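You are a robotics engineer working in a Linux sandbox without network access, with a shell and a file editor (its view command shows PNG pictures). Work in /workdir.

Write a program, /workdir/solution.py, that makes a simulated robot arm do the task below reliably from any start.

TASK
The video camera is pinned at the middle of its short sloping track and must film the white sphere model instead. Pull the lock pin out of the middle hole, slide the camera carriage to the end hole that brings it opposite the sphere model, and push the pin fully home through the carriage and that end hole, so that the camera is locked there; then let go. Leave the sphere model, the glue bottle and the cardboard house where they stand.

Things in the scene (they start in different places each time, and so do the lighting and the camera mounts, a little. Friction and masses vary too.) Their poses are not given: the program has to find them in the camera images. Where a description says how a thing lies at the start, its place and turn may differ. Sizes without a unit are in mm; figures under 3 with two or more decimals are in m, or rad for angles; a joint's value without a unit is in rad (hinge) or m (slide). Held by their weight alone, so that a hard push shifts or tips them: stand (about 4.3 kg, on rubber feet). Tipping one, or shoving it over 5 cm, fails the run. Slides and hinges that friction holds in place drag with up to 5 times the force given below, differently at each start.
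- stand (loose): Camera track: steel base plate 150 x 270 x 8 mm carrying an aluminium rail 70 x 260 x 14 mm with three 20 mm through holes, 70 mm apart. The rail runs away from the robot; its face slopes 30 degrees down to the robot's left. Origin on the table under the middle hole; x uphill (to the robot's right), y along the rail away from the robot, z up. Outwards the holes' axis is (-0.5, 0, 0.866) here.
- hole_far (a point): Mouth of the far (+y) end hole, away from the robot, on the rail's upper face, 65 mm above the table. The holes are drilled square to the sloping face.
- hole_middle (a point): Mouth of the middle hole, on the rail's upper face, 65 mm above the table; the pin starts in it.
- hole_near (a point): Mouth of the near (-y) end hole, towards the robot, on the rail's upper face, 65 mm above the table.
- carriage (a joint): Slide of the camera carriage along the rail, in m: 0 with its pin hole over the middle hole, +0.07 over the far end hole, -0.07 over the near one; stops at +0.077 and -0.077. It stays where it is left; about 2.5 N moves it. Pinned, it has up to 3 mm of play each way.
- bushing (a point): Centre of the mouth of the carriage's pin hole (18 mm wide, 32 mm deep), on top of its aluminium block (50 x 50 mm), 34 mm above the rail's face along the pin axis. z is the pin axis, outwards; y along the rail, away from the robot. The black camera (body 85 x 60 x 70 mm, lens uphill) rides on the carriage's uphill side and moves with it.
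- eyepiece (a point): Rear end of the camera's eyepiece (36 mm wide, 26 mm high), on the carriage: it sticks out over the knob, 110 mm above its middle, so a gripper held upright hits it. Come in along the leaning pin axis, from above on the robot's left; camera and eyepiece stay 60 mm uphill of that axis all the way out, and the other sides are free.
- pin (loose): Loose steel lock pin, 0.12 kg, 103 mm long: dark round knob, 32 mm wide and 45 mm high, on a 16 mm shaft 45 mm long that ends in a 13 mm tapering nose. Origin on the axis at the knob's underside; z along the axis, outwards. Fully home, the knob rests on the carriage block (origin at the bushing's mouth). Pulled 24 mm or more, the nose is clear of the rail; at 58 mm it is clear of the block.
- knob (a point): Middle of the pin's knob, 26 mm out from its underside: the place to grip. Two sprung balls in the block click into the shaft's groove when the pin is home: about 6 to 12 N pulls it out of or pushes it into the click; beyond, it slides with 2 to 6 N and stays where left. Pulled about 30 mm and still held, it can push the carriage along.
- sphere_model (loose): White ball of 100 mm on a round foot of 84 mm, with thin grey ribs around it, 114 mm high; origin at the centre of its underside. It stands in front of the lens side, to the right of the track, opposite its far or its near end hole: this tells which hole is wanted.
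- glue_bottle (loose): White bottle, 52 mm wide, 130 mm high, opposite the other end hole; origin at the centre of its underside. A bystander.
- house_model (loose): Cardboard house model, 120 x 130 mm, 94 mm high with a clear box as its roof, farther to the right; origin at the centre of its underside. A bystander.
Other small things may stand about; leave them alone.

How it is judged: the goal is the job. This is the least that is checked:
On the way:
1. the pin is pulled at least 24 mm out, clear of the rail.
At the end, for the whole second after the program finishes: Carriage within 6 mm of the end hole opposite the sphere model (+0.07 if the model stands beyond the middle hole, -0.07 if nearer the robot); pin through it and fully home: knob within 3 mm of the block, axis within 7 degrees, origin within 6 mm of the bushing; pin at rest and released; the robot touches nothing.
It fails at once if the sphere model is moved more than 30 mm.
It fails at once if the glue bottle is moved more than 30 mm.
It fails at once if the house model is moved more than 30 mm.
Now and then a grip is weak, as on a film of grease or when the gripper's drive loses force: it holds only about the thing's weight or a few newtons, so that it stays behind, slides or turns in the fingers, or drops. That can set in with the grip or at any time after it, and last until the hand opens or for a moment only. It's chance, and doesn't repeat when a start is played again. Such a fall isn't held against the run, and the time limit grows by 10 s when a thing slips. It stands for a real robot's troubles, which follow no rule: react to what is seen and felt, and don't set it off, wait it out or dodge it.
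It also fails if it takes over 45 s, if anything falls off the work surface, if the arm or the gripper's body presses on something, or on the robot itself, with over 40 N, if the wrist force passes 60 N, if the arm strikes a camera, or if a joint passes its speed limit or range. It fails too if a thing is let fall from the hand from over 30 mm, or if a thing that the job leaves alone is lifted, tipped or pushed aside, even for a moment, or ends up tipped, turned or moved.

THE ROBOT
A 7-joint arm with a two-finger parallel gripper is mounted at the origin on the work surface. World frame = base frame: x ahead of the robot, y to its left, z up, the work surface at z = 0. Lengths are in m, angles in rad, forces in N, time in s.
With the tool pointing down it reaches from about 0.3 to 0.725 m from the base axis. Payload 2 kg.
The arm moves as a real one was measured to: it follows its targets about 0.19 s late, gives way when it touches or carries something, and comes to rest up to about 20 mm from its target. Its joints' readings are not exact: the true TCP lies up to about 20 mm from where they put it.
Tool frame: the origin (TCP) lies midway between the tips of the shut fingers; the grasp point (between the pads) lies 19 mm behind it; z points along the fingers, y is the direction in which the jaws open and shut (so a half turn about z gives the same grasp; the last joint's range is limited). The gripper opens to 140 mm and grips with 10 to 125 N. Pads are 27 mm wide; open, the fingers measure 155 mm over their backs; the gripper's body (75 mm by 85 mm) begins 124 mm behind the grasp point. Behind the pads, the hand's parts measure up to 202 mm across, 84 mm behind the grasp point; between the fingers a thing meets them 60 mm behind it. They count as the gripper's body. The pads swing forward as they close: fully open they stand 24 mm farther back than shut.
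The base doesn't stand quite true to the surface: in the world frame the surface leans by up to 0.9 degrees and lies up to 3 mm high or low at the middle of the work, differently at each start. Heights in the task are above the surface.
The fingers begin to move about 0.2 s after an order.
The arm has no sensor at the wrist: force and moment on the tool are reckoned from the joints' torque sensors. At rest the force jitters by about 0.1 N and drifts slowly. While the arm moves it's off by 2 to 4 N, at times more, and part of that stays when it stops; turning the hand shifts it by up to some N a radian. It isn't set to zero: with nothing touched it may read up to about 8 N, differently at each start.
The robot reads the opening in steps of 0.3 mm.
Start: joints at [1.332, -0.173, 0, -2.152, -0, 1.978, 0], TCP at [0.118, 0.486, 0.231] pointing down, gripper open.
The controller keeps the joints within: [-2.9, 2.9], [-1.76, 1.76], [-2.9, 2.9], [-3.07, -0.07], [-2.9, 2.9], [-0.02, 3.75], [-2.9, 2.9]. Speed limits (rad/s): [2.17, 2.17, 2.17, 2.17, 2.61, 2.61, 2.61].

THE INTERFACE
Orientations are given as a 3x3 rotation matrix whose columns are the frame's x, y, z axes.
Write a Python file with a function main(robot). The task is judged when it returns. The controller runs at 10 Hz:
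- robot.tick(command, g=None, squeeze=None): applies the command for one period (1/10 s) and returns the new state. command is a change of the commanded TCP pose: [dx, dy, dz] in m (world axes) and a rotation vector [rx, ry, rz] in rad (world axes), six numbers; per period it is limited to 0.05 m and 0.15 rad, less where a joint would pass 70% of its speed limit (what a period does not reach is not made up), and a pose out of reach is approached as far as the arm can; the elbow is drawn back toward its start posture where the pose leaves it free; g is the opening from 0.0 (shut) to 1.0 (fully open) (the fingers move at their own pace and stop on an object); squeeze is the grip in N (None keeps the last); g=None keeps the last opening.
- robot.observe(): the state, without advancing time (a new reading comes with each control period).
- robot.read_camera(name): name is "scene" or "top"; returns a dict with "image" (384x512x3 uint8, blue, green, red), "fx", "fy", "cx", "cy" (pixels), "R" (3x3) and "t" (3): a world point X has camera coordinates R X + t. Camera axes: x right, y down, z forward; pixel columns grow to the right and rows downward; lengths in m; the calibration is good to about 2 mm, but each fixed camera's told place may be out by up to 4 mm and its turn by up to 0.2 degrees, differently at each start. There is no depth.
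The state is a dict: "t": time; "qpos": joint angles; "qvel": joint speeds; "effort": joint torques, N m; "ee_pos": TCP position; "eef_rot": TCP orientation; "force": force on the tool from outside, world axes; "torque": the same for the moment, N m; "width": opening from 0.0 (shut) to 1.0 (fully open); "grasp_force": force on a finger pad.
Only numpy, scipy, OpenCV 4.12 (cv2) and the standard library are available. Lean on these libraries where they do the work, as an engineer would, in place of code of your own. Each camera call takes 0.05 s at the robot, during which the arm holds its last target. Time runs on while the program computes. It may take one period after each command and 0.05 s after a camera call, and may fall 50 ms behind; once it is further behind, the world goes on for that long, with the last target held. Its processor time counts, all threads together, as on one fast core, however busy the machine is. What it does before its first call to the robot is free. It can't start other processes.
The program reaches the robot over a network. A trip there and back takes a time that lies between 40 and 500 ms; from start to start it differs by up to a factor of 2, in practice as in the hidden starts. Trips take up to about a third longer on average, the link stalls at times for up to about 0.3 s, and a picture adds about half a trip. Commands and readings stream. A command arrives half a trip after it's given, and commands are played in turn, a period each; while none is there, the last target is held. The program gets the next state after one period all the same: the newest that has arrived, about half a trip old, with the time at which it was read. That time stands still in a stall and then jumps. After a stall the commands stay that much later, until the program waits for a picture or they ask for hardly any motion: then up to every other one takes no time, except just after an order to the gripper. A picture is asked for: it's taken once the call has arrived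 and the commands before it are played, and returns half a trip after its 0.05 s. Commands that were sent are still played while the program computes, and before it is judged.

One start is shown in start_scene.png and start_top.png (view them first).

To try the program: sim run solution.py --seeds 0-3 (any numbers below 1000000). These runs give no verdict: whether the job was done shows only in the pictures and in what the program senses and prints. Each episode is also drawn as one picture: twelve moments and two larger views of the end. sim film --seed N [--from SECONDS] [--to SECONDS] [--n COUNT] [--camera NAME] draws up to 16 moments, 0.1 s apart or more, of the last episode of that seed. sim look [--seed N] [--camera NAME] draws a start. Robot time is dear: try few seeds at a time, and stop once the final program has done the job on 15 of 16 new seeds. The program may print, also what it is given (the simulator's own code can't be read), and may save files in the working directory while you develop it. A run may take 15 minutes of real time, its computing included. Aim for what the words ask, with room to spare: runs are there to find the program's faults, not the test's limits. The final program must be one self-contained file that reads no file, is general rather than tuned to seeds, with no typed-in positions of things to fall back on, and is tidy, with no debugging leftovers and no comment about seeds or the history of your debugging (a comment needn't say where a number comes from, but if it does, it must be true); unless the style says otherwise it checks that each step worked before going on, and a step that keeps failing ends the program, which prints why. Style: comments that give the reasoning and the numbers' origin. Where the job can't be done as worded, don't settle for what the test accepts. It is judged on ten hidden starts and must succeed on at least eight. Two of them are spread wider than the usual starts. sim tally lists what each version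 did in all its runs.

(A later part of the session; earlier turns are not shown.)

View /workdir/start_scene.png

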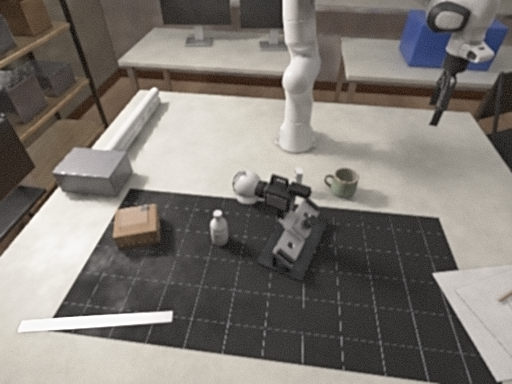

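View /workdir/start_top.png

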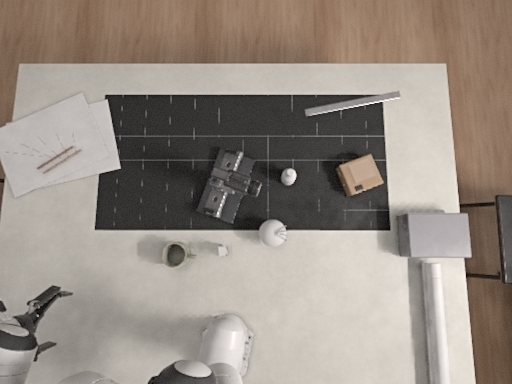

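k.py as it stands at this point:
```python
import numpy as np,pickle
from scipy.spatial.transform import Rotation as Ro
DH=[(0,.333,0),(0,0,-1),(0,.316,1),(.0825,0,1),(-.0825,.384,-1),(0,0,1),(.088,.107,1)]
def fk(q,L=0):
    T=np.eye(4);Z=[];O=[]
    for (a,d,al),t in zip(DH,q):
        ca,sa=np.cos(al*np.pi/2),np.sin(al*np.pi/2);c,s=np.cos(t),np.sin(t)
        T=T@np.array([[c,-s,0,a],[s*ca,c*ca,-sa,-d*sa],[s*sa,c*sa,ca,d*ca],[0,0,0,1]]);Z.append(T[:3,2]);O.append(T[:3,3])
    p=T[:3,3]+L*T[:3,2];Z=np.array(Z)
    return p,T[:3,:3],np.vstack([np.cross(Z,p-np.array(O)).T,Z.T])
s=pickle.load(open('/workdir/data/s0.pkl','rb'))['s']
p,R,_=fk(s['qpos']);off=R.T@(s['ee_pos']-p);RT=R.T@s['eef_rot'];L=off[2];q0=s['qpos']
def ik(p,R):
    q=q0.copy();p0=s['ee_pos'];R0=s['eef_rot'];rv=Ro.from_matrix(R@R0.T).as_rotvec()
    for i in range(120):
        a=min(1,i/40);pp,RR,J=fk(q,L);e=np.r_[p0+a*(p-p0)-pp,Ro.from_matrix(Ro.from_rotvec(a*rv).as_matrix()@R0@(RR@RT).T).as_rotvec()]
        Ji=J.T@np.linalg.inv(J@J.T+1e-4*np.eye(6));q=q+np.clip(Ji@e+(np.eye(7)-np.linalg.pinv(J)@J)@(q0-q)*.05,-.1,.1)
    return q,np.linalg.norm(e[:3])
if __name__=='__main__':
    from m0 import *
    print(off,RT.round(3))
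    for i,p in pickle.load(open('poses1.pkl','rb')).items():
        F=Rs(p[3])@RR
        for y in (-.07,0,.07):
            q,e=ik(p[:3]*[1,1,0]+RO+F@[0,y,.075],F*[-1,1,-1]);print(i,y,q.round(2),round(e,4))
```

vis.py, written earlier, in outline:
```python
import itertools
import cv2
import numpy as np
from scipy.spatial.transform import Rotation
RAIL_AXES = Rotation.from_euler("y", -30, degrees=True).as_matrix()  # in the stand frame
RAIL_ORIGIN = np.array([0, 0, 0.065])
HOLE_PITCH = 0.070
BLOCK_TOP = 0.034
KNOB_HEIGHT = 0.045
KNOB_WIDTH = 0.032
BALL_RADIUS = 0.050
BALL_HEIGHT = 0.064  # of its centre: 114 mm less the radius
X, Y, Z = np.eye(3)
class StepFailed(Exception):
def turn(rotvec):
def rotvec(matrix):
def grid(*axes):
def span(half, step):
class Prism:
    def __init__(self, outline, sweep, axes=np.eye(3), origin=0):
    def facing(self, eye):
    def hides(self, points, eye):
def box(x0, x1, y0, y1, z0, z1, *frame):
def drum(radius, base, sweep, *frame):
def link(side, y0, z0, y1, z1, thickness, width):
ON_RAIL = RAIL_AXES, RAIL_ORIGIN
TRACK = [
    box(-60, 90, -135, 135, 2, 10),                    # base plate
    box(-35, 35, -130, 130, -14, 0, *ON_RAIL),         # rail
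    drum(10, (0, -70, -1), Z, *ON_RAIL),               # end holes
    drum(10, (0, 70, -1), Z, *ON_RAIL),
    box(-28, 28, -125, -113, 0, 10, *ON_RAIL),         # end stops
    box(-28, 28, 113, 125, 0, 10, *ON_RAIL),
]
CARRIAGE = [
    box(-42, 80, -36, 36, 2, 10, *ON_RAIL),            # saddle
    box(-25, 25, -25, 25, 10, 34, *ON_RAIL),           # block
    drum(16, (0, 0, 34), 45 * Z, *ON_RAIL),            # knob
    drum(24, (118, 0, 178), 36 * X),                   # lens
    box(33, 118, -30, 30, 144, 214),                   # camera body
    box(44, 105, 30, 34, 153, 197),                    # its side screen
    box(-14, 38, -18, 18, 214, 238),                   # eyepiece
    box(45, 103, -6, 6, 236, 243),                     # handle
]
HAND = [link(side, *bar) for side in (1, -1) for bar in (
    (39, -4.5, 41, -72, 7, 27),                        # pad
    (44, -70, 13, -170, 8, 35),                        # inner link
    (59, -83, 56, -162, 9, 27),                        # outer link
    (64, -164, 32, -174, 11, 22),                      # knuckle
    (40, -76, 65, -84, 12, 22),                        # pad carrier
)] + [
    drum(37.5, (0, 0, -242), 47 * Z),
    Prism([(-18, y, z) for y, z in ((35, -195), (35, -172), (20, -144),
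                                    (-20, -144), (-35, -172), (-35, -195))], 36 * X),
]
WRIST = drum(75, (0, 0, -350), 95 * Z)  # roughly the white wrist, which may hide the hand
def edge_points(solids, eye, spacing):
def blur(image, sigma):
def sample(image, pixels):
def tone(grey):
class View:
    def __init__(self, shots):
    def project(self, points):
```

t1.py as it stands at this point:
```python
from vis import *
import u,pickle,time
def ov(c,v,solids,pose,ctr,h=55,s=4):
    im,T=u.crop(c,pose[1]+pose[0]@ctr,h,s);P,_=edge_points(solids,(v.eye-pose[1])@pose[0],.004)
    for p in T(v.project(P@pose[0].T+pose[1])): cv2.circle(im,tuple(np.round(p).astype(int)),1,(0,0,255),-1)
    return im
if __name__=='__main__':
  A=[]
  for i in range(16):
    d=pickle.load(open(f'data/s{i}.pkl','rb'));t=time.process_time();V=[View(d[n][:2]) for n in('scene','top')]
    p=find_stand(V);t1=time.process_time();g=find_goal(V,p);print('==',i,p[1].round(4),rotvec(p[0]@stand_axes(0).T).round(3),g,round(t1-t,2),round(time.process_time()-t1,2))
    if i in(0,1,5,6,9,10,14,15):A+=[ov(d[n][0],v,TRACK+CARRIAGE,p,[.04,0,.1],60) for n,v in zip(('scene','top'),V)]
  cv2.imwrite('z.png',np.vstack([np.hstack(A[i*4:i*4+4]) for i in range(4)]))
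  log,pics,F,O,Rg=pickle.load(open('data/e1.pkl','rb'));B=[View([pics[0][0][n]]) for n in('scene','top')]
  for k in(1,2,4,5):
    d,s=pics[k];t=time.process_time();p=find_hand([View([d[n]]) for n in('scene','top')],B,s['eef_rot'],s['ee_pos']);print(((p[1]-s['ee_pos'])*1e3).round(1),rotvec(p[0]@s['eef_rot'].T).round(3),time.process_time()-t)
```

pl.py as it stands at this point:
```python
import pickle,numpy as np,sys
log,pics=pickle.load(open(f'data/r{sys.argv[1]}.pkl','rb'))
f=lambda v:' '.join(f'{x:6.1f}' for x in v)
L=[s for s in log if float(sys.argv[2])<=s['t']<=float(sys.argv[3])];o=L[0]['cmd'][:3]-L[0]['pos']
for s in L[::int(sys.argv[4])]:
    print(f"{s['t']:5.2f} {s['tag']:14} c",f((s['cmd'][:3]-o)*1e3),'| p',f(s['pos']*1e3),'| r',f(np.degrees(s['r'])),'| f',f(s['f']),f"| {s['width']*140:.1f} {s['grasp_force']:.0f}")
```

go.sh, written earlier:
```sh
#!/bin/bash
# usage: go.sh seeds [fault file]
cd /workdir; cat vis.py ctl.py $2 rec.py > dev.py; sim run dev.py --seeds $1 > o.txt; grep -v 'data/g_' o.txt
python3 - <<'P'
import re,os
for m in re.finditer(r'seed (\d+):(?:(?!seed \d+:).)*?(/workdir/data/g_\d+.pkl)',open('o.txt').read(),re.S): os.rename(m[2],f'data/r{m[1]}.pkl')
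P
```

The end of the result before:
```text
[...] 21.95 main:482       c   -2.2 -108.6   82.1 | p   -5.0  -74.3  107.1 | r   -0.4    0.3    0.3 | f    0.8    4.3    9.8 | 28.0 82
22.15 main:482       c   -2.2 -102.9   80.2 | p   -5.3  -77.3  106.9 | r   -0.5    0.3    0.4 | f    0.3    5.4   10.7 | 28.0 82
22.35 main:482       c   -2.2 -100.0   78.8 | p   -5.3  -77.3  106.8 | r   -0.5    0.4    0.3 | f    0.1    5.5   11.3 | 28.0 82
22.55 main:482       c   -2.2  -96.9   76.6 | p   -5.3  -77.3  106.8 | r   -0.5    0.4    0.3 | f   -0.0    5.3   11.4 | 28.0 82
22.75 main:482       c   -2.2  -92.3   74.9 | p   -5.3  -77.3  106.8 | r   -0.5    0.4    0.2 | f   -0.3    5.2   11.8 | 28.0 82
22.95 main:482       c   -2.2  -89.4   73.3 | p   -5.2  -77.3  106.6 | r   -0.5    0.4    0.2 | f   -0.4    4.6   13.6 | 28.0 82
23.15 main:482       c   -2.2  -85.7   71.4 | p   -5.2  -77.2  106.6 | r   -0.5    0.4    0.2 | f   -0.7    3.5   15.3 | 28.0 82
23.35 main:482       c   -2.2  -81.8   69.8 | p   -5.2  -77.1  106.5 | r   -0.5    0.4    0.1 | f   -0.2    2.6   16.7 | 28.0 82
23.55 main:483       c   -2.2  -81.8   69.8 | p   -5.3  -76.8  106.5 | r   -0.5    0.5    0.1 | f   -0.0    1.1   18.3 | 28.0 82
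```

```bash
cd /workdir; for i in 0 1 2; do cp data/r$i.pkl data/a$i.pkl; done; cat > id.py <<'E'
from k import *
import vis
from scipy.optimize import least_squares
np.set_printoptions(precision=2,suppress=True,linewidth=160)
D=[]
for i in (0,1):
    log,pics=pickle.load(open(f'data/a{i}.pkl','rb'))
    st=vis.find_stand([vis.View([p[1] for p in pics[:2]]),vis.View([p[1] for p in pics[2:4]])]);A=st[0]@vis.RAIL_AXES;A6=np.kron(np.eye(2),A.T)
    k0=[k for k,s in enumerate(log) if s['tag']=='main:478'][0];T0=np.mean([s['torque'] for s in log[k0-5:k0]],0)
    ks=range(k0-15,len(log)-14)
    J=np.array([A6@fk(log[k]['qpos'],L-.019)[2] for k in ks]);Jf=np.array([fk(log[k]['qpos'],0)[2] for k in ks])
    W=np.array([np.r_[log[k]['f'] if k>=k0 else np.zeros(3),(log[k]['torque']-T0)@A] for k in ks])
    E=np.array([np.r_[log[k]['pos'],log[k]['r']]-log[k-3]['cmd'] for k in ks])
    Q=np.array([s['qpos'] for s in log]);z=np.zeros(7);S=[z]
    for dq in np.diff(Q,axis=0): z=np.clip(z+dq/.002,-1,1);S.append(z)
    D.append((J,Jf,W,E,np.array(S)[list(ks)]));print(W[::12])
def C(J,Jf,p):
    K=np.diag(p[:7])+Jf.transpose(0,2,1)@np.diag([p[7]]*3+[p[8]]*3)@Jf;return J@np.linalg.inv(K)
p0=np.array([40,30,50,25,35,25,10,400,15,1,1,1,1,.4,.4,.4])
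def res(x,pr=1):
    p=p0*np.exp(x);r=[x*4*pr]
    for J,Jf,W,E,S in D:
        tau=np.einsum('nij,ni->nj',J[:,:3],W[:,:3])-S*p[9:]
        e=E-np.einsum('nij,nj->ni',C(J,Jf,p),tau);e-=e.mean(0);r.append((e*[1e3,1e3,1e3,200,200,200]).ravel())
    return np.concatenate(r)
r=least_squares(res,np.zeros(16),loss='soft_l1',f_scale=2);p=p0*np.exp(r.x);print(p,res(r.x*0,0).std(),res(r.x,0).std())
for J,Jf,*_ in D:
  for pp in (p0,p):print((C(J,Jf,pp)@J.transpose(0,2,1))[40][:,:3].T*1e3)
E
python3 id.py
```

```bash
cd /workdir; cat > t2.py <<'E'
from t1 import *
A=[]
for i in (0,1,2):
    log,pics=pickle.load(open(f'data/a{i}.pkl','rb'));B=[View([p[1] for p in pics[:2]]),View([p[1] for p in pics[2:4]])]
    for k in (4,7):
        V=[View([pics[k][1]]),View([pics[k+1][1],pics[k+2][1]])];s=log[pics[k][2]];p=find_hand(V,B,s['eef_rot'],s['ee_pos'])
        A+=[ov(dict(pics[k+j][1],image=np.dstack([V[j].grey]*3)),V[j],HAND,p,[0,0,-.11],60) for j in(0,1)]
cv2.imwrite('z.png',np.vstack([np.hstack(A[i*4:i*4+4]) for i in range(3)]))
E
python3 t2.py
```

View /workdir/z.png

```text
DBG stand 0.335 [0.62 0.08 0.02] -0.465 [0.29, 0.22, 0.22, 0.19, 0.18, 0.17, 0.16, 0.16]
[[ 0.    0.    0.   -0.03 -0.46 -0.18]
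 [ 0.    0.    0.   -0.01 -0.08 -0.03]
 [ 1.66  0.1   0.3   0.05 -0.32 -0.15]
 [ 0.27  1.82 -9.06 -0.04  0.11  0.02]
 [ 1.02  1.07 -4.27  0.03 -0.16 -0.05]
 [ 2.52  8.01 -3.08  2.64 -0.69 -0.2 ]
 [ 2.15  8.14  0.48  3.1  -0.56 -0.21]
 [ 1.27  7.17  5.42  3.48 -0.32 -0.13]
 [ 0.82  7.24  8.15  3.76  0.1   0.  ]
 [ 1.06  7.12  6.34  3.75 -0.14 -0.07]
 [ 2.93  3.41 14.04  3.07 -0.58 -0.22]
 [ 3.9  -0.4  26.68  3.24 -1.03 -0.36]
 [ 0.85  1.54 11.13  1.99  0.09  0.03]]
DBG stand 0.304 [ 0.57  0.27 -0.  ] 0.065 [0.34, 0.25, 0.2, 0.15, 0.14, 0.14, 0.14, 0.14]
[[ 0.    0.    0.    0.47 -0.1  -0.02]
 [ 0.    0.    0.   -0.01 -0.01 -0.01]
 [ 0.33  0.52  1.92  0.48 -0.25  0.14]
 [-0.39  1.15 -5.06 -0.31  0.12  0.21]
 [ 0.74 -0.69 -2.63 -0.81 -0.31  0.12]
 [ 1.42  6.82  0.95  2.14 -0.53  0.07]
 [ 2.65 13.52  4.34  5.05 -0.67 -0.12]
 [ 1.08 10.21  8.25  4.44 -0.36  0.02]
 [-0.45  4.6  13.55  3.28  0.32  0.31]
 [ 0.16 -0.54 20.08  2.57 -0.08  0.16]
 [ 1.18  4.18 17.07  3.89 -0.83 -0.22]
 [ 0.45  2.63  2.19  1.04  0.03  0.18]]
[729.1   11.79   3.54   5.38  26.25  24.94   0.55 438.31  15.7    0.55   0.5    0.69   0.25   0.46   0.5    0.2 ] 3.157625817185645 2.898336154068384
[[ 3.06  0.35 -0.39 -1.06 -5.26 -2.51]
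 [ 0.35  2.72  0.62  4.71  0.21 -0.5 ]
 [-0.39  0.62  2.47  3.61  2.37  0.65]]
[[ 3.27  0.35 -0.46 -0.75 -5.24 -2.15]
 [ 0.35  3.24  0.76  5.49 -0.82 -0.44]
 [-0.46  0.76  2.46  3.49  2.1   0.8 ]]
[[ 3.17  0.27 -0.4  -1.2  -4.91 -2.39]
 [ 0.27  2.56  0.78  4.67  0.44 -0.1 ]
 [-0.4   0.78  2.54  3.82  1.9   0.57]]
[[ 3.36  0.29 -0.42 -0.75 -5.06 -2.05]
 [ 0.29  3.1   0.84  5.18 -0.55 -0.19]
 [-0.42  0.84  2.5   3.65  1.71  0.71]]
```

```text
DBG hand 0.274 [-3.  3. -3.]
DBG hand 0.344 [-3.  0. -3.]
DBG hand 0.358 [ -9.   3. -15.]
DBG hand 0.394 [ -6.   0. -12.]
DBG hand 0.265 [ 0.  0. -9.]
DBG hand 0.337 [-3.  0. -9.]
```

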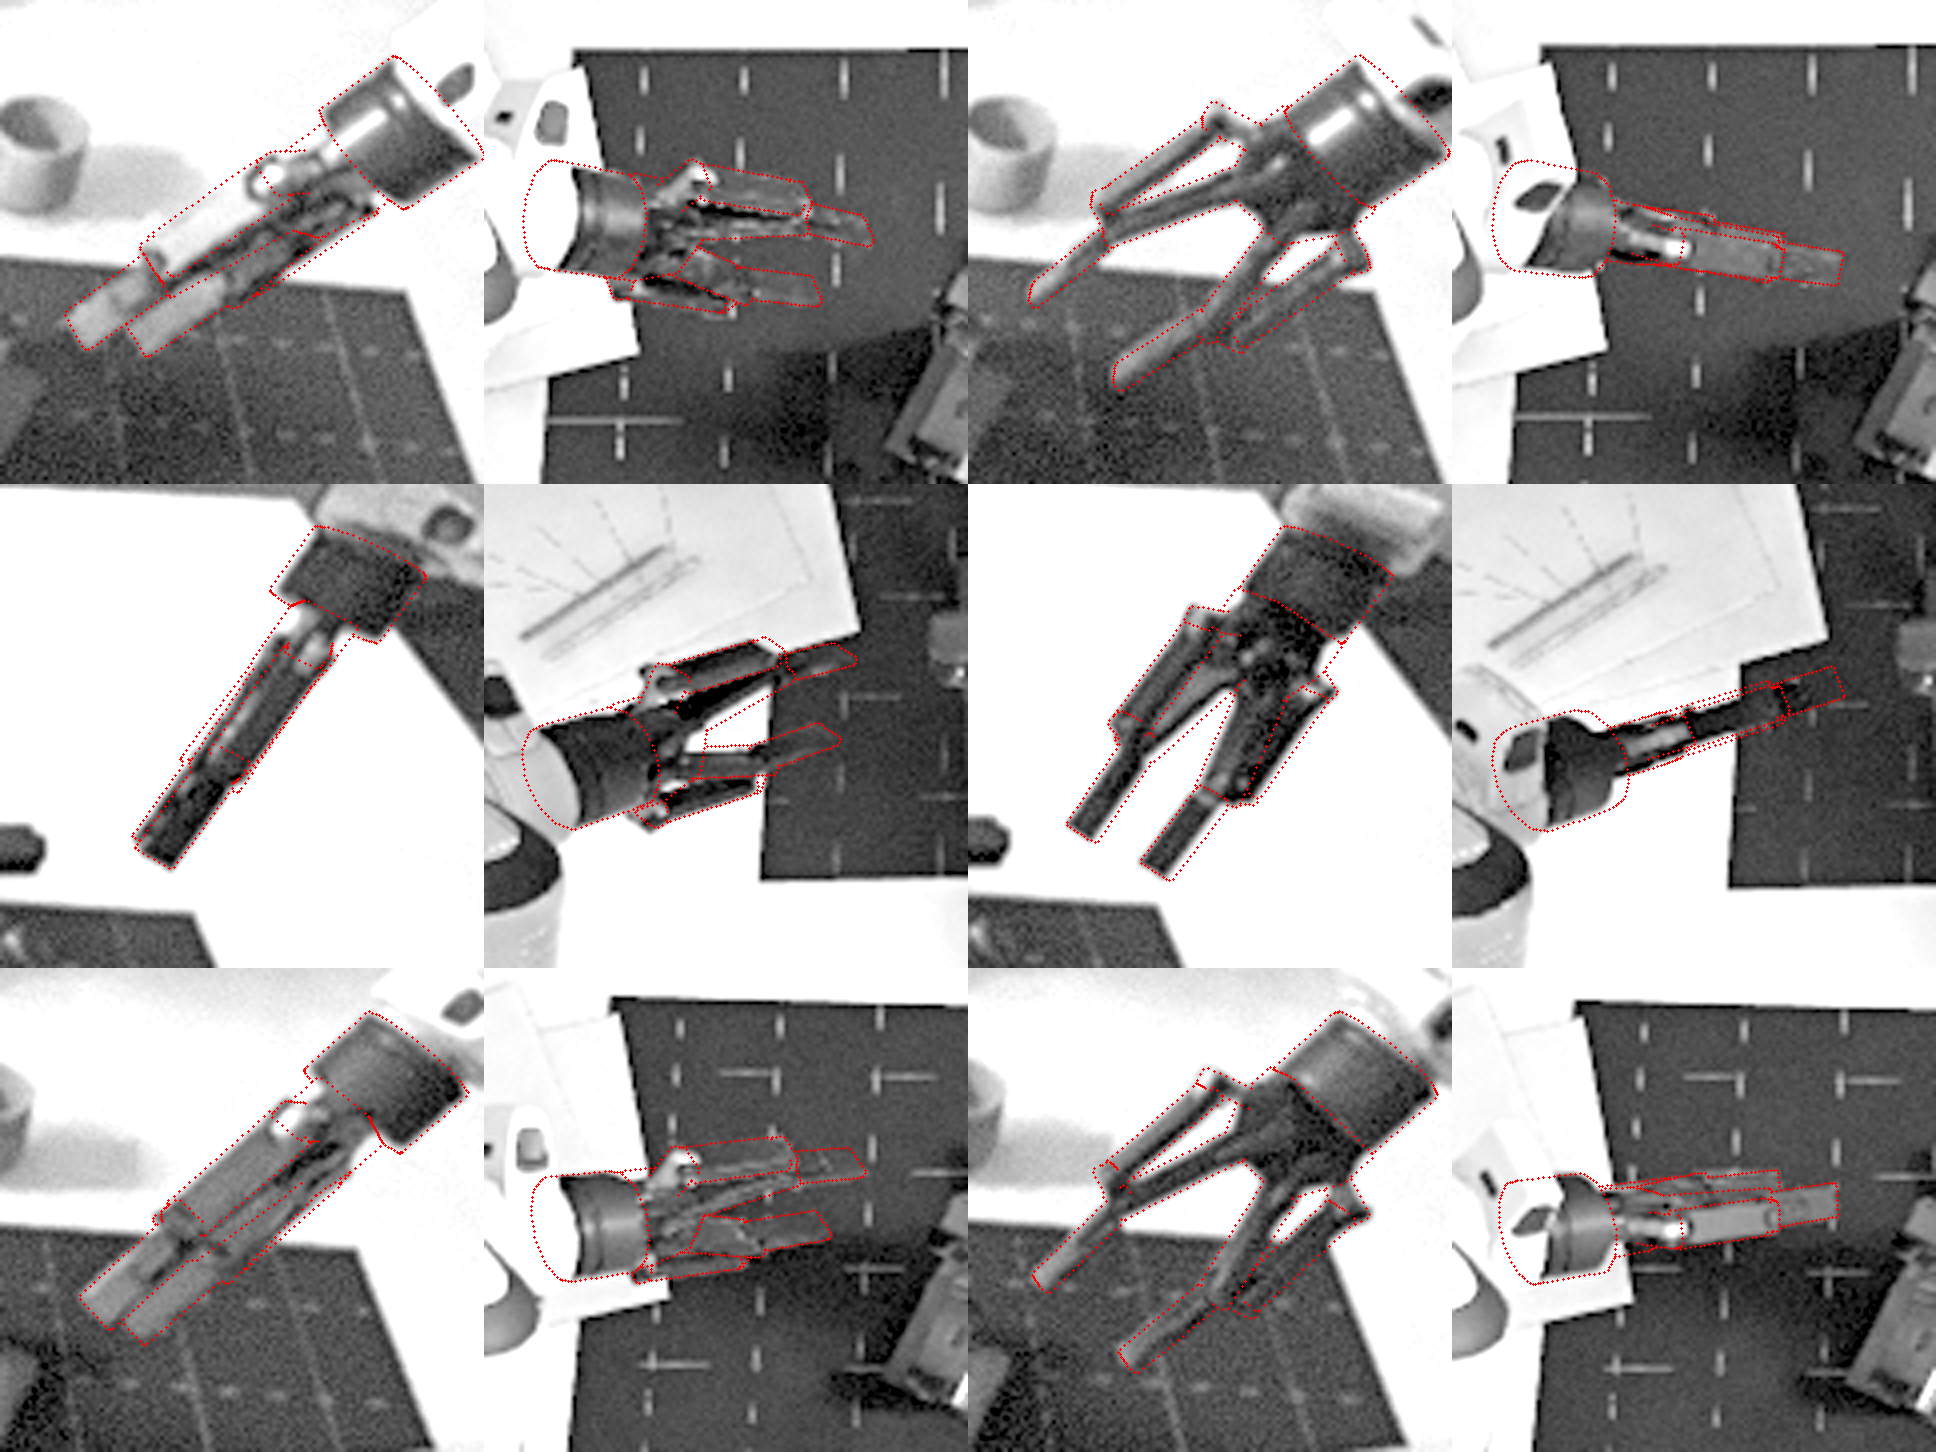

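```bash
cd /workdir; cat >> vis.py <<'E'


def find_carriage(views, stand):
    """How far the stand has been shoved (a world vector), and the carriage's place on it."""
    axes, origin = stand
    _, moved = best_match(views, TRACK, axes, origin + grid(span(0.03, 0.001), span(0.03, 0.001), [0]))
    print("DBG track", round(_, 2), ((moved - origin) * 1e3).round(1))
    if np.linalg.norm(moved - origin) < 0.004:  # about a pixel: the first fit is the better
        moved = origin
    score, place = best_match(views, CARRIAGE, axes, moved + span(0.08, 0.0005)[:, None] * axes[:, 1])
    print("DBG carriage", round(score, 2), ((place - moved) @ axes[:, 1] * 1e3).round(1))
    if score < 0.12:
        raise StepFailed("the carriage can't be made out on the rail")
    return moved - origin, (place - moved) @ axes[:, 1]


def look(robot, scene=1, top=1):
    """The scene view and the top view, each averaged over that many pictures."""
    return [View([robot.read_camera(name) for _ in range(count)])
            for name, count in (("scene", scene), ("top", top))]
E
cat > ctl.py <<'E'


# ------------------------------------------------------------------------------ arm

FULL_OPENING = 0.140
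PAD_SETBACK = 0.019  # of the grasp point behind the TCP
PAD_WIDTH = 0.027
PERIOD = 0.1
LAG = 4  # periods until a command shows in the readings: the arm's 0.19 s and the network

# The arm's links (a Franka's; modified Denavit-Hartenberg a, d, and alpha in right angles).
LINKS = [(0, 0.333, 0), (0, 0, -1), (0, 0.316, 1), (0.0825, 0, 1),
         (-0.0825, 0.384, -1), (0, 0, 1), (0.088, 0.107, 1)]
# Springs at the joints and at the flange that reproduce the arm's logged give to about
# 3 mm. It is soft: a newton moves the pads by 3 mm, partly sideways, and turns them.
JOINT_SPRINGS = np.diag([40, 30, 50, 25, 35, 25, 10])
FLANGE_SPRINGS = np.diag([400, 400, 400, 15, 15, 15])


class Arm:
    """Steers the grasp point in the rail frame, with the hand at a fixed attitude.
    Vectors of six hold a shift and a rotation vector."""

    def __init__(self, robot, stand, attitude):
        self.robot, self.attitude = robot, attitude
        self.axes = stand[0] @ RAIL_AXES
        self.origin = stand[0] @ RAIL_ORIGIN + stand[1]
        self.twist, self.shift = np.eye(3), np.zeros(3)  # from reported to true tool pose
        self.states = [robot.observe()]
        self.sent = [np.zeros(6)] * LAG
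        self.tare()

    @property
    def state(self):
        return self.states[-1]

    def pose(self, state=None):
        """Grasp point, and the hand's turn away from its attitude."""
        state = state or self.state
        tool = self.axes.T @ self.twist @ state["eef_rot"]
        tcp = (state["ee_pos"] + self.shift - self.origin) @ self.axes
        return np.r_[tcp - PAD_SETBACK * tool[:, 2], rotvec(tool @ self.attitude.T)]

    def position(self):
        return self.pose()[:3]

    def mean_force(self, count):
        return np.mean([state["force"] for state in self.states[-count:]], 0) @ self.axes

    def force(self):
        return self.mean_force(2) - self.idle_force

    def lead(self):
        """How far the target is ahead of the hand, apart from a constant."""
        return np.sum(self.sent, 0) - self.pose()

    def tare(self):
        """Note force and lead while the hand is still and touches nothing."""
        self.idle_force, self.idle_lead = self.mean_force(6), self.lead()

    def tick(self, step=np.zeros(6), **gripper):
        command = np.r_[self.axes @ step[:3], self.axes @ step[3:]]
        self.states.append(self.robot.tick(command, **gripper))
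        self.sent.append(step)

    def wait(self, periods, **gripper):
        for _ in range(periods):
            self.tick(**gripper)
        self.await_news()

    def await_news(self):
        """Hold still while the link stalls, rather than act twice on the same reading."""
        for _ in range(10):
            if len(self.states) < 2 or self.state["t"] > self.states[-2]["t"]:
                return
            self.tick()

    def set_jaws(self, opening, squeeze=None):
        """Order an opening and wait until the fingers are there or have met something."""
        self.wait(3, g=opening / FULL_OPENING, squeeze=squeeze)
        start = self.states[-4]["width"] * FULL_OPENING
        for _ in range(12):
            before, now = (state["width"] * FULL_OPENING for state in self.states[-2:])
            if abs(now - opening) < 0.002 or abs(now - before) < 0.001 < abs(now - start):
                return
            self.wait(1)

    def correction(self, goal):
        """Half of the error that the commands still under way will leave."""
        return 0.5 * (np.r_[goal, 0, 0, 0] - self.pose() - np.sum(self.sent[-LAG:], 0))

    def move(self, goal, speed, tolerance):
        """Go through free space. Feedback removes the error that joint friction leaves."""
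        limits = ((np.s_[:3], speed * PERIOD, 0.006), (np.s_[3:], 0.12, 0.03))
        for _ in range(50):
            error = np.abs(np.r_[goal, 0, 0, 0] - self.pose())
            if error[:3].max() < tolerance and error[3:].max() < 0.01 + 4 * tolerance:
                return
            if np.linalg.norm(self.force()) > 20:  # well over what motion alone makes it read
                raise StepFailed("the hand ran into something")
            step = self.correction(goal)
            for part, most, ramp in limits:
                most = min(most, np.linalg.norm(self.sent[-1][part]) + ramp)
                step[part] *= most / max(most, np.linalg.norm(step[part]))
            self.tick(step)
            self.await_news()
        if error[:3].max() > 2 * tolerance:
            raise StepFailed("the hand doesn't get to where it is sent")

    def compliance(self):
        """Shift and turn of the hand per newton at the fingertips (6 x 3)."""
        frame, point, axes, pivots = np.eye(3), np.zeros(3), [], []
        for (a, d, alpha), angle in zip(LINKS, self.state["qpos"]):
            point = point + a * frame[:, 0]
            frame = frame @ turn(X * alpha * np.pi / 2) @ turn(Z * angle)
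            point = point + d * frame[:, 2]
            axes.append(frame[:, 2])
            pivots.append(point)
        flange, tip = (np.c_[np.cross(axes, p - np.array(pivots)) @ self.axes, axes @ self.axes].T
                       for p in (point, self.state["ee_pos"]))
        return tip @ np.linalg.solve(JOINT_SPRINGS + flange.T @ FLANGE_SPRINGS @ flange, tip[:3].T)

    def drive(self, goal, axis, speed, most_force, check=lambda: None):
        """Move along one axis against a load. True at the goal; False if most_force stops it.

        The load's side effects on the other axes are cancelled ahead of time. Feedback on
        those is bounded, since the mechanism may hold them and the force would only grow.
        """
        sign = np.sign(goal[axis] - self.position()[axis])
        bound = np.array([0.003, 0.005, 0.020, 0.04, 0.04, 0.04])
        trim, load = np.zeros(6), 0.0
        for _ in range(70):
            check()
            if sign * (goal[axis] - self.position()[axis]) < 0.001:
                return True
            force = self.force()
            if -sign * force[axis] > most_force:
                return False
            if np.linalg.norm(force) > most_force + 10:
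                raise StepFailed("the hand is forced sideways")
            wanted = self.correction(goal + 0.001 * sign * np.eye(3)[axis])
            step = np.clip(trim + wanted, -bound, bound) - trim
            trim += step
            step += self.compliance()[:, axis] * (-force[axis] - load)
            load = -force[axis]
            step[axis] = np.clip(wanted[axis], -speed * PERIOD, speed * PERIOD)
            self.tick(step)
            self.await_news()
        raise StepFailed("the hand neither arrives nor meets a stop")

    def relax(self):
        """Bring the target back to the hand, so that the arm is no longer a loaded spring."""
        slack = self.idle_lead - self.lead()
        periods = 1 + int(np.linalg.norm(slack[:3]) / 0.02)
        for _ in range(periods):
            self.tick(slack / periods)
        self.wait(LAG)


# ------------------------------------------------------------------------------ the job

GRIP_LEVEL = BLOCK_TOP + 0.033  # high on the knob: the leaning tips clear the block by 10 mm
READY_OPENING = 0.056  # 12 mm either side of the knob; the links stay inside the eyepiece's 60
SQUEEZE = 80
LIFT = 0.033   # the nose clears the rail at 24 mm; only the taper is left in the block at 45
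PULL_FORCE = 26   # click and sliding friction take up to 18 N, and the reading errs by 4
SLIDE_FORCE = 20  # the carriage drags with up to 12.5 N
SEAT_FORCE = 22
HOME_SLACK = 0.008  # pressed hard, the pin is either home or held 11 mm or more out by its nose
ATTEMPTS = 4


def choose_attitude(stand, goal):
    """The hand's axes in the rail frame.

    Straight along the pin the far holes are often out of reach. But with the jaws across
    the rail the hand can lean towards the robot, and the pads still lie flat on the round
    knob. It leans 24 degrees to keep its knuckles away from the eyepiece, and more if the
    wrist (0.33 m behind the pads) would be over 0.72 m from the shoulder, of 0.8 at most.
    """
    for lean in np.radians(np.arange(24, 51, 2)):
        fingers = np.array([0, np.sin(lean), -np.cos(lean)])
        wrist = np.array([0, max(goal, 0), 0.12]) - 0.33 * fingers
        wrist = stand[0] @ (RAIL_AXES @ wrist + RAIL_ORIGIN) + stand[1]
        if np.linalg.norm(wrist - LINKS[0][1] * Z) < 0.72:
            break
    return np.c_[np.cross(X, fingers), X, fingers]


class GripFaded(StepFailed):
    """The pads' force has dropped while the knob is still between them."""


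class Job:
    def __init__(self, robot):
        self.robot = robot
        self.backgrounds = look(robot, 2, 2)
        self.stand = find_stand(self.backgrounds)
        self.goal = find_goal(self.backgrounds, self.stand)
        self.arm = Arm(robot, self.stand, choose_attitude(self.stand, self.goal))
        self.back = -self.arm.attitude[:, 2]  # the way in and out, which avoids the eyepiece
        self.pin = np.zeros(3)  # its shift from home in the middle hole, as far as is known
        self.hold = np.zeros(3)  # the grasp point less that shift, while the knob is held

    def calibrate_hand(self):
        """Hover clear of everything, even if 20 mm out, and see where the hand really is."""
        arm = self.arm
        hover = np.array([-0.02, -0.04, 0.18])
        arm.tick(g=0.5)
        arm.move(hover + 0.05 * Z, 0.35, 0.10)
        arm.move(hover, 0.25, 0.012)
        arm.wait(3)
        views = look(self.robot, 1, 2)  # from above it is black on black: average the noise
        arm.wait(1)
        axes, tcp = find_hand(views, self.backgrounds, arm.state["eef_rot"], arm.state["ee_pos"])
        arm.twist, arm.shift = axes @ arm.state["eef_rot"].T, tcp - arm.state["ee_pos"]
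        print("DBG cal", (arm.shift * 1e3).round(1), rotvec(arm.twist).round(3), "lean", np.degrees(np.arccos(self.back[2])).round())
        arm.tare()

    def locate_carriage(self):
        shove, self.pin[1] = find_carriage(look(self.robot), self.stand)
        self.stand = self.stand[0], self.stand[1] + shove
        self.arm.origin = self.arm.origin + shove
        self.arm.tare()

    def approach(self):
        self.arm.tick(g=READY_OPENING / FULL_OPENING)
        self.arm.move(self.pin + GRIP_LEVEL * Z + 0.05 * self.back, 0.12, 0.006)

    def grip(self):
        arm = self.arm
        arm.move(self.pin + GRIP_LEVEL * Z, 0.07, 0.003)
        arm.wait(2)
        arm.tare()
        arm.set_jaws(0, SQUEEZE)
        self.hold = arm.position() - self.pin
        self.check_grip()

    def check_grip(self):
        """Fail unless the knob is firmly held; while it is, it goes where the hand goes."""
        state = self.arm.state
        if abs(state["width"] * FULL_OPENING - KNOB_WIDTH) > 0.007:  # the pads yield by 4 mm
            raise StepFailed("the knob is not between the pads")
        if state["grasp_force"] < SQUEEZE / 3:
            raise GripFaded("the grip has gone weak")
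        self.pin[1:] = (self.arm.position() - self.hold)[1:]

    def carry(self, place, height, axis, speed, most_force):
        """Drive the held pin to a place along the rail and a height above home."""
        return self.arm.drive(self.hold + (0, place, height), axis, speed, most_force, self.check_grip)

    def pull(self):
        # Slowly, so that few commands are under way when the click lets go.
        if not self.carry(self.pin[1], LIFT, 2, 0.03, PULL_FORCE):
            raise StepFailed("the pin doesn't come out")
        self.arm.relax()  # or the pull that is left would go on lifting it

    def slide(self):
        if not self.carry(self.goal, LIFT, 1, 0.04, SLIDE_FORCE):
            raise StepFailed("the carriage is blocked; the pin may have stayed in the rail")
        self.arm.relax()

    def push(self):
        # Aimed well beyond home, so that it is the stop that ends the stroke.
        def check():
            self.check_grip()
            if self.pin[2] < -0.007:
                raise StepFailed("the pads are sliding down the knob")

        self.arm.drive(self.hold + (0, self.goal, -0.03), 2, 0.045, SEAT_FORCE, check)
        print("DBG pushed", (self.pin * 1e3).round(1))

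    def release(self):
        self.arm.relax()
        self.arm.set_jaws(READY_OPENING)

    def move_pin(self):
        """Take the pin to the goal. If the grip fades, the pin stays where it last was
        firmly held, so it can be gripped again there and the work taken up."""
        self.approach()
        for _ in range(ATTEMPTS):
            try:
                self.grip()
                if abs(self.pin[1] - self.goal) > 0.002:  # the shaft's play in the hole
                    if self.pin[2] < LIFT - 0.003:
                        self.pull()
                    self.slide()
                self.push()
                return
            except GripFaded as trouble:
                print(f"{self.arm.state['t']:.1f} s: {trouble}; gripping again")
                self.release()
        raise StepFailed("the grip keeps going weak")

    def withdraw(self):
        """Back off until the tips are above the knob even of a lifted pin."""
        arm = self.arm
        level = BLOCK_TOP + LIFT + KNOB_HEIGHT + 0.038  # tips 23 mm lower, 15 to spare
        away = arm.position() + 0.05 * self.back
        arm.move(np.array([-0.003, away[1], level]), 0.15, 0.008)

    def press(self):
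        """Press on the knob with the shut fingertips, and so measure how far out the pin
        is. This needs no friction, so a knob that slid unnoticed in the pads can't fool it."""
        arm = self.arm
        side, _, fingers = arm.attitude.T
        tip_edge = PAD_SETBACK * fingers - np.sign(side[2]) * side * PAD_WIDTH / 2
        home = np.array([0, self.pin[1], BLOCK_TOP + KNOB_HEIGHT]) - tip_edge
        arm.tick(g=0)
        arm.move(home + (LIFT + 0.012) * Z, 0.1, 0.004)
        arm.tare()

        def check():
            if arm.position()[2] < home[2] - 0.015:
                raise StepFailed("the fingertips missed the knob")

        arm.drive(home - 0.04 * Z, 2, 0.055, SEAT_FORCE - 3, check)  # it overshoots by 5 N
        arm.wait(2)
        self.pin[2] = arm.position()[2] - home[2]
        print("DBG pressed", (self.pin * 1e3).round(1), ((arm.position() - home) * 1e3).round(1), arm.state["t"])
        arm.relax()
        arm.move(home + (self.pin[2] + 0.025) * Z, 0.12, 0.01)
        if self.pin[2] < HOME_SLACK:
            self.pin[2] = 0

    def inspect(self):
        """Let go, and find the carriage by sight and the pin's height by touch."""
        self.release()
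        self.withdraw()
        self.locate_carriage()
        self.press()
        self.locate_carriage()  # the nose may have drawn it over a hole

    def run(self):
        self.calibrate_hand()
        for _ in range(ATTEMPTS):
            try:
                self.move_pin()
            except StepFailed as trouble:
                print(f"{self.arm.state['t']:.1f} s: {trouble}")
            self.inspect()
            _, place, height = self.pin
            print(f"{self.arm.state['t']:.1f} s: carriage at {place * 1000:+.0f} mm "
                  f"(wanted {self.goal * 1000:+.0f}), pin {height * 1000:.0f} mm out")
            # A pin that is home is in a hole: sight only has to tell in which.
            if height == 0 and abs(place - self.goal) < HOLE_PITCH / 4:
                return
        raise StepFailed(f"the pin is not home in the end hole after {ATTEMPTS} attempts")


def main(robot):
    try:
        Job(robot).run()
        print("The camera is locked opposite the sphere model.")
    except StepFailed as trouble:
        print(f"Giving up: {trouble}.")
E
cat > t3.py <<'E'
from t1 import *
for i in (0,1,2):
    log,pics=pickle.load(open(f'data/a{i}.pkl','rb'));B=[View([p[1] for p in pics[:2]]),View([p[1] for p in pics[2:4]])];st=find_stand(B)
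    for k in (1,7,10,12,14,16):
        t=time.process_time();find_carriage([View([pics[k][1]]),View([pics[k+1][1]])],st);print('   ',(log[max(0,pics[k][2]-1)]['pos']*1e3).round(1),time.process_time()-t)
E
OPENBLAS_NUM_THREADS=1 python3 t3.py | grep -v stand | paste - - -
```

```text
DBG track 0.34 [-1.  1.  0.]	DBG carriage 0.22 0.0	    [ -23.8 -637.2  208.6] 0.04292651999999997
DBG track 0.34 [-1.  0.  0.]	DBG carriage 0.23 -1.5	    [-20.  -20.  191.3] 0.03668253999999993
DBG track 0.31 [0. 0. 0.]	DBG carriage 0.23 -0.5	    [ 1.8 -1.4 99.3] 0.03969867000000016
DBG track 0.34 [ 0. -1.  0.]	DBG carriage 0.25 -75.0	    [  0.3 -74.8  94.5] 0.037083600000000105
DBG track 0.36 [0. 0. 0.]	DBG carriage 0.23 -75.0	    [ -0.5 -72.9  64.6] 0.03770947000000002
DBG track 0.36 [-2.  2.  0.]	DBG carriage 0.24 -75.5	    [  5.3 -71.2 144.7] 0.03629433000000004
DBG track 0.26 [0. 1. 0.]	DBG carriage 0.2 -0.5	    [-122.5 -431.4  279.2] 0.044646890000000106
DBG track 0.25 [-1.  2.  0.]	DBG carriage 0.22 0.5	    [-20.2 -17.  190.2] 0.0436828600000001
DBG track 0.27 [-1.  1.  0.]	DBG carriage 0.21 0.5	    [  0.6   5.3 101.2] 0.0383947499999997
DBG track 0.26 [0. 1. 0.]	DBG carriage 0.18 1.0	    [ -5.3 -76.7 106.5] 0.03904762999999978
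DBG track 0.26 [0. 0. 0.]	DBG carriage 0.18 1.5	    [ -5.6 -69.8  98.2] 0.03676170999999995
DBG track 0.28 [0. 2. 0.]	DBG carriage 0.17 1.0	    [  1.  -69.8 134.1] 0.037700960000000006
DBG track 0.36 [0. 0. 0.]	DBG carriage 0.2 -3.0	    [ -11.6 -637.4  211.4] 0.03702248000000008
DBG track 0.36 [-1.  1.  0.]	DBG carriage 0.2 -3.5	    [-20.  -18.7 190.4] 0.03837614
DBG track 0.33 [0. 0. 0.]	DBG carriage 0.22 -0.5	    [  0.2  -2.2 102.2] 0.03409896000000012
DBG track 0.36 [-1. -1.  0.]	DBG carriage 0.21 -2.5	    [ 7.3 68.9 98.9] 0.033837979999999934
DBG track 0.32 [-1.  0.  0.]	DBG carriage 0.18 -1.0	    [ 2.5 72.1 50.4] 0.03489974000000018
DBG track 0.33 [ 0. -1.  0.]	DBG carriage 0.2 -1.5	    [  2.9  69.6 135.3] 0.03657534000000018
```

```bash
cd /workdir; python3 - <<'E'
s=open('ctl.py').read()
a=s.index('    def slide(self):');b=s.index('    def push(self):')
s=s[:a]+'''    def slide(self):
        """Push the carriage with the pin. Should the pin ride up, stop and lower it before
        its taper reaches the block's mouth, where the push would lever it out."""
        def riding_up():
            self.check_grip()
            return self.pin[2] > LIFT + 0.006

        for _ in range(ATTEMPTS):
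            arrived = self.arm.drive(self.hold + (0, self.goal, LIFT), 1, 0.04, SLIDE_FORCE, riding_up)
            if not arrived and not riding_up():
                raise StepFailed("the carriage is blocked; the pin may have stayed in the rail")
            self.arm.relax()
            if arrived:
                return
            print("DBG riding up")
            self.carry(self.pin[1], LIFT - 0.003, 2, 0.03, SEAT_FORCE)
        raise StepFailed("the pin keeps riding up")

'''+s[b:]
s=s.replace('''check=lambda: None):
        """Move along one axis against a load. True at the goal; False if most_force stops it.
''','''watch):
        """Move along one axis against a load. True at the goal; False if most_force stops
        it, or watch(), which is called each period, returns true.
''').replace('''            check()
''','''            if watch():
                return False
''')
open('ctl.py','w').write(s)
E
bash go.sh 1; python3 pl.py 1 3 50 2
```

View /workdir/pics/film_20_1.png

```text
seed 1: ran (3.34 s, 0.88 s of it while the program computed)
  peaks (forces smoothed over 0.04 s; joint_speed as a share of its limit): {'wrist_N': 0.34, 'joint_speed': 0.0}
  printed:
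    DBG stand 0.304 [ 0.5669  0.2748 -0.004 ] 0.065 [0.34, 0.25, 0.2, 0.15, 0.14, 0.14, 0.14, 0.14]
    DBG ball 1 0.09 [0.256 0.11  0.064]
    DBG ball -1 0.5 [ 0.248 -0.114  0.064]
    Traceback (most recent call last):
      File "/workdir/dev.py", line 783, in main
        try: _main(R())
             ~~~~~^^^^^
      File "/workdir/dev.py", line 762, in main
        Job(robot).run()
        ~~~~~~~~~~~~~~^^
      File "/workdir/dev.py", line 744, in run
        self.calibrate_hand()
        ~~~~~~~~~~~~~~~~~~~^^
      File "/workdir/dev.py", line 605, in calibrate_hand
        arm.tick(g=0.5)
        ~~~~~~~~^^^^^^^
      File "/workdir/dev.py", line 777, in tick
        log.append(dict(self.state, pos=self.pos, f=self.force, cmd=np.sum(self.sent, 0), r=rotvec(self.tool @ self.attitude.T), tag=f'{f.f_code.co_name}:{f.f_lineno}'))
                                        ^^^^^^^^
    AttributeError: 'Arm' object has no attribute 'pos'. Did you mean: 'pose'?
seed 1 drawn, picture: /workdir/pics/film_21_1.png
1 run
Traceback (most recent call last):
  File "/workdir/pl.py", line 4, in <module>
    L=[s for s in log if float(sys.argv[2])<=s['t']<=float(sys.argv[3])];o=L[0]['cmd'][:3]-L[0]['pos']
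                                                                           ~^^^
IndexError: list index out of range
```

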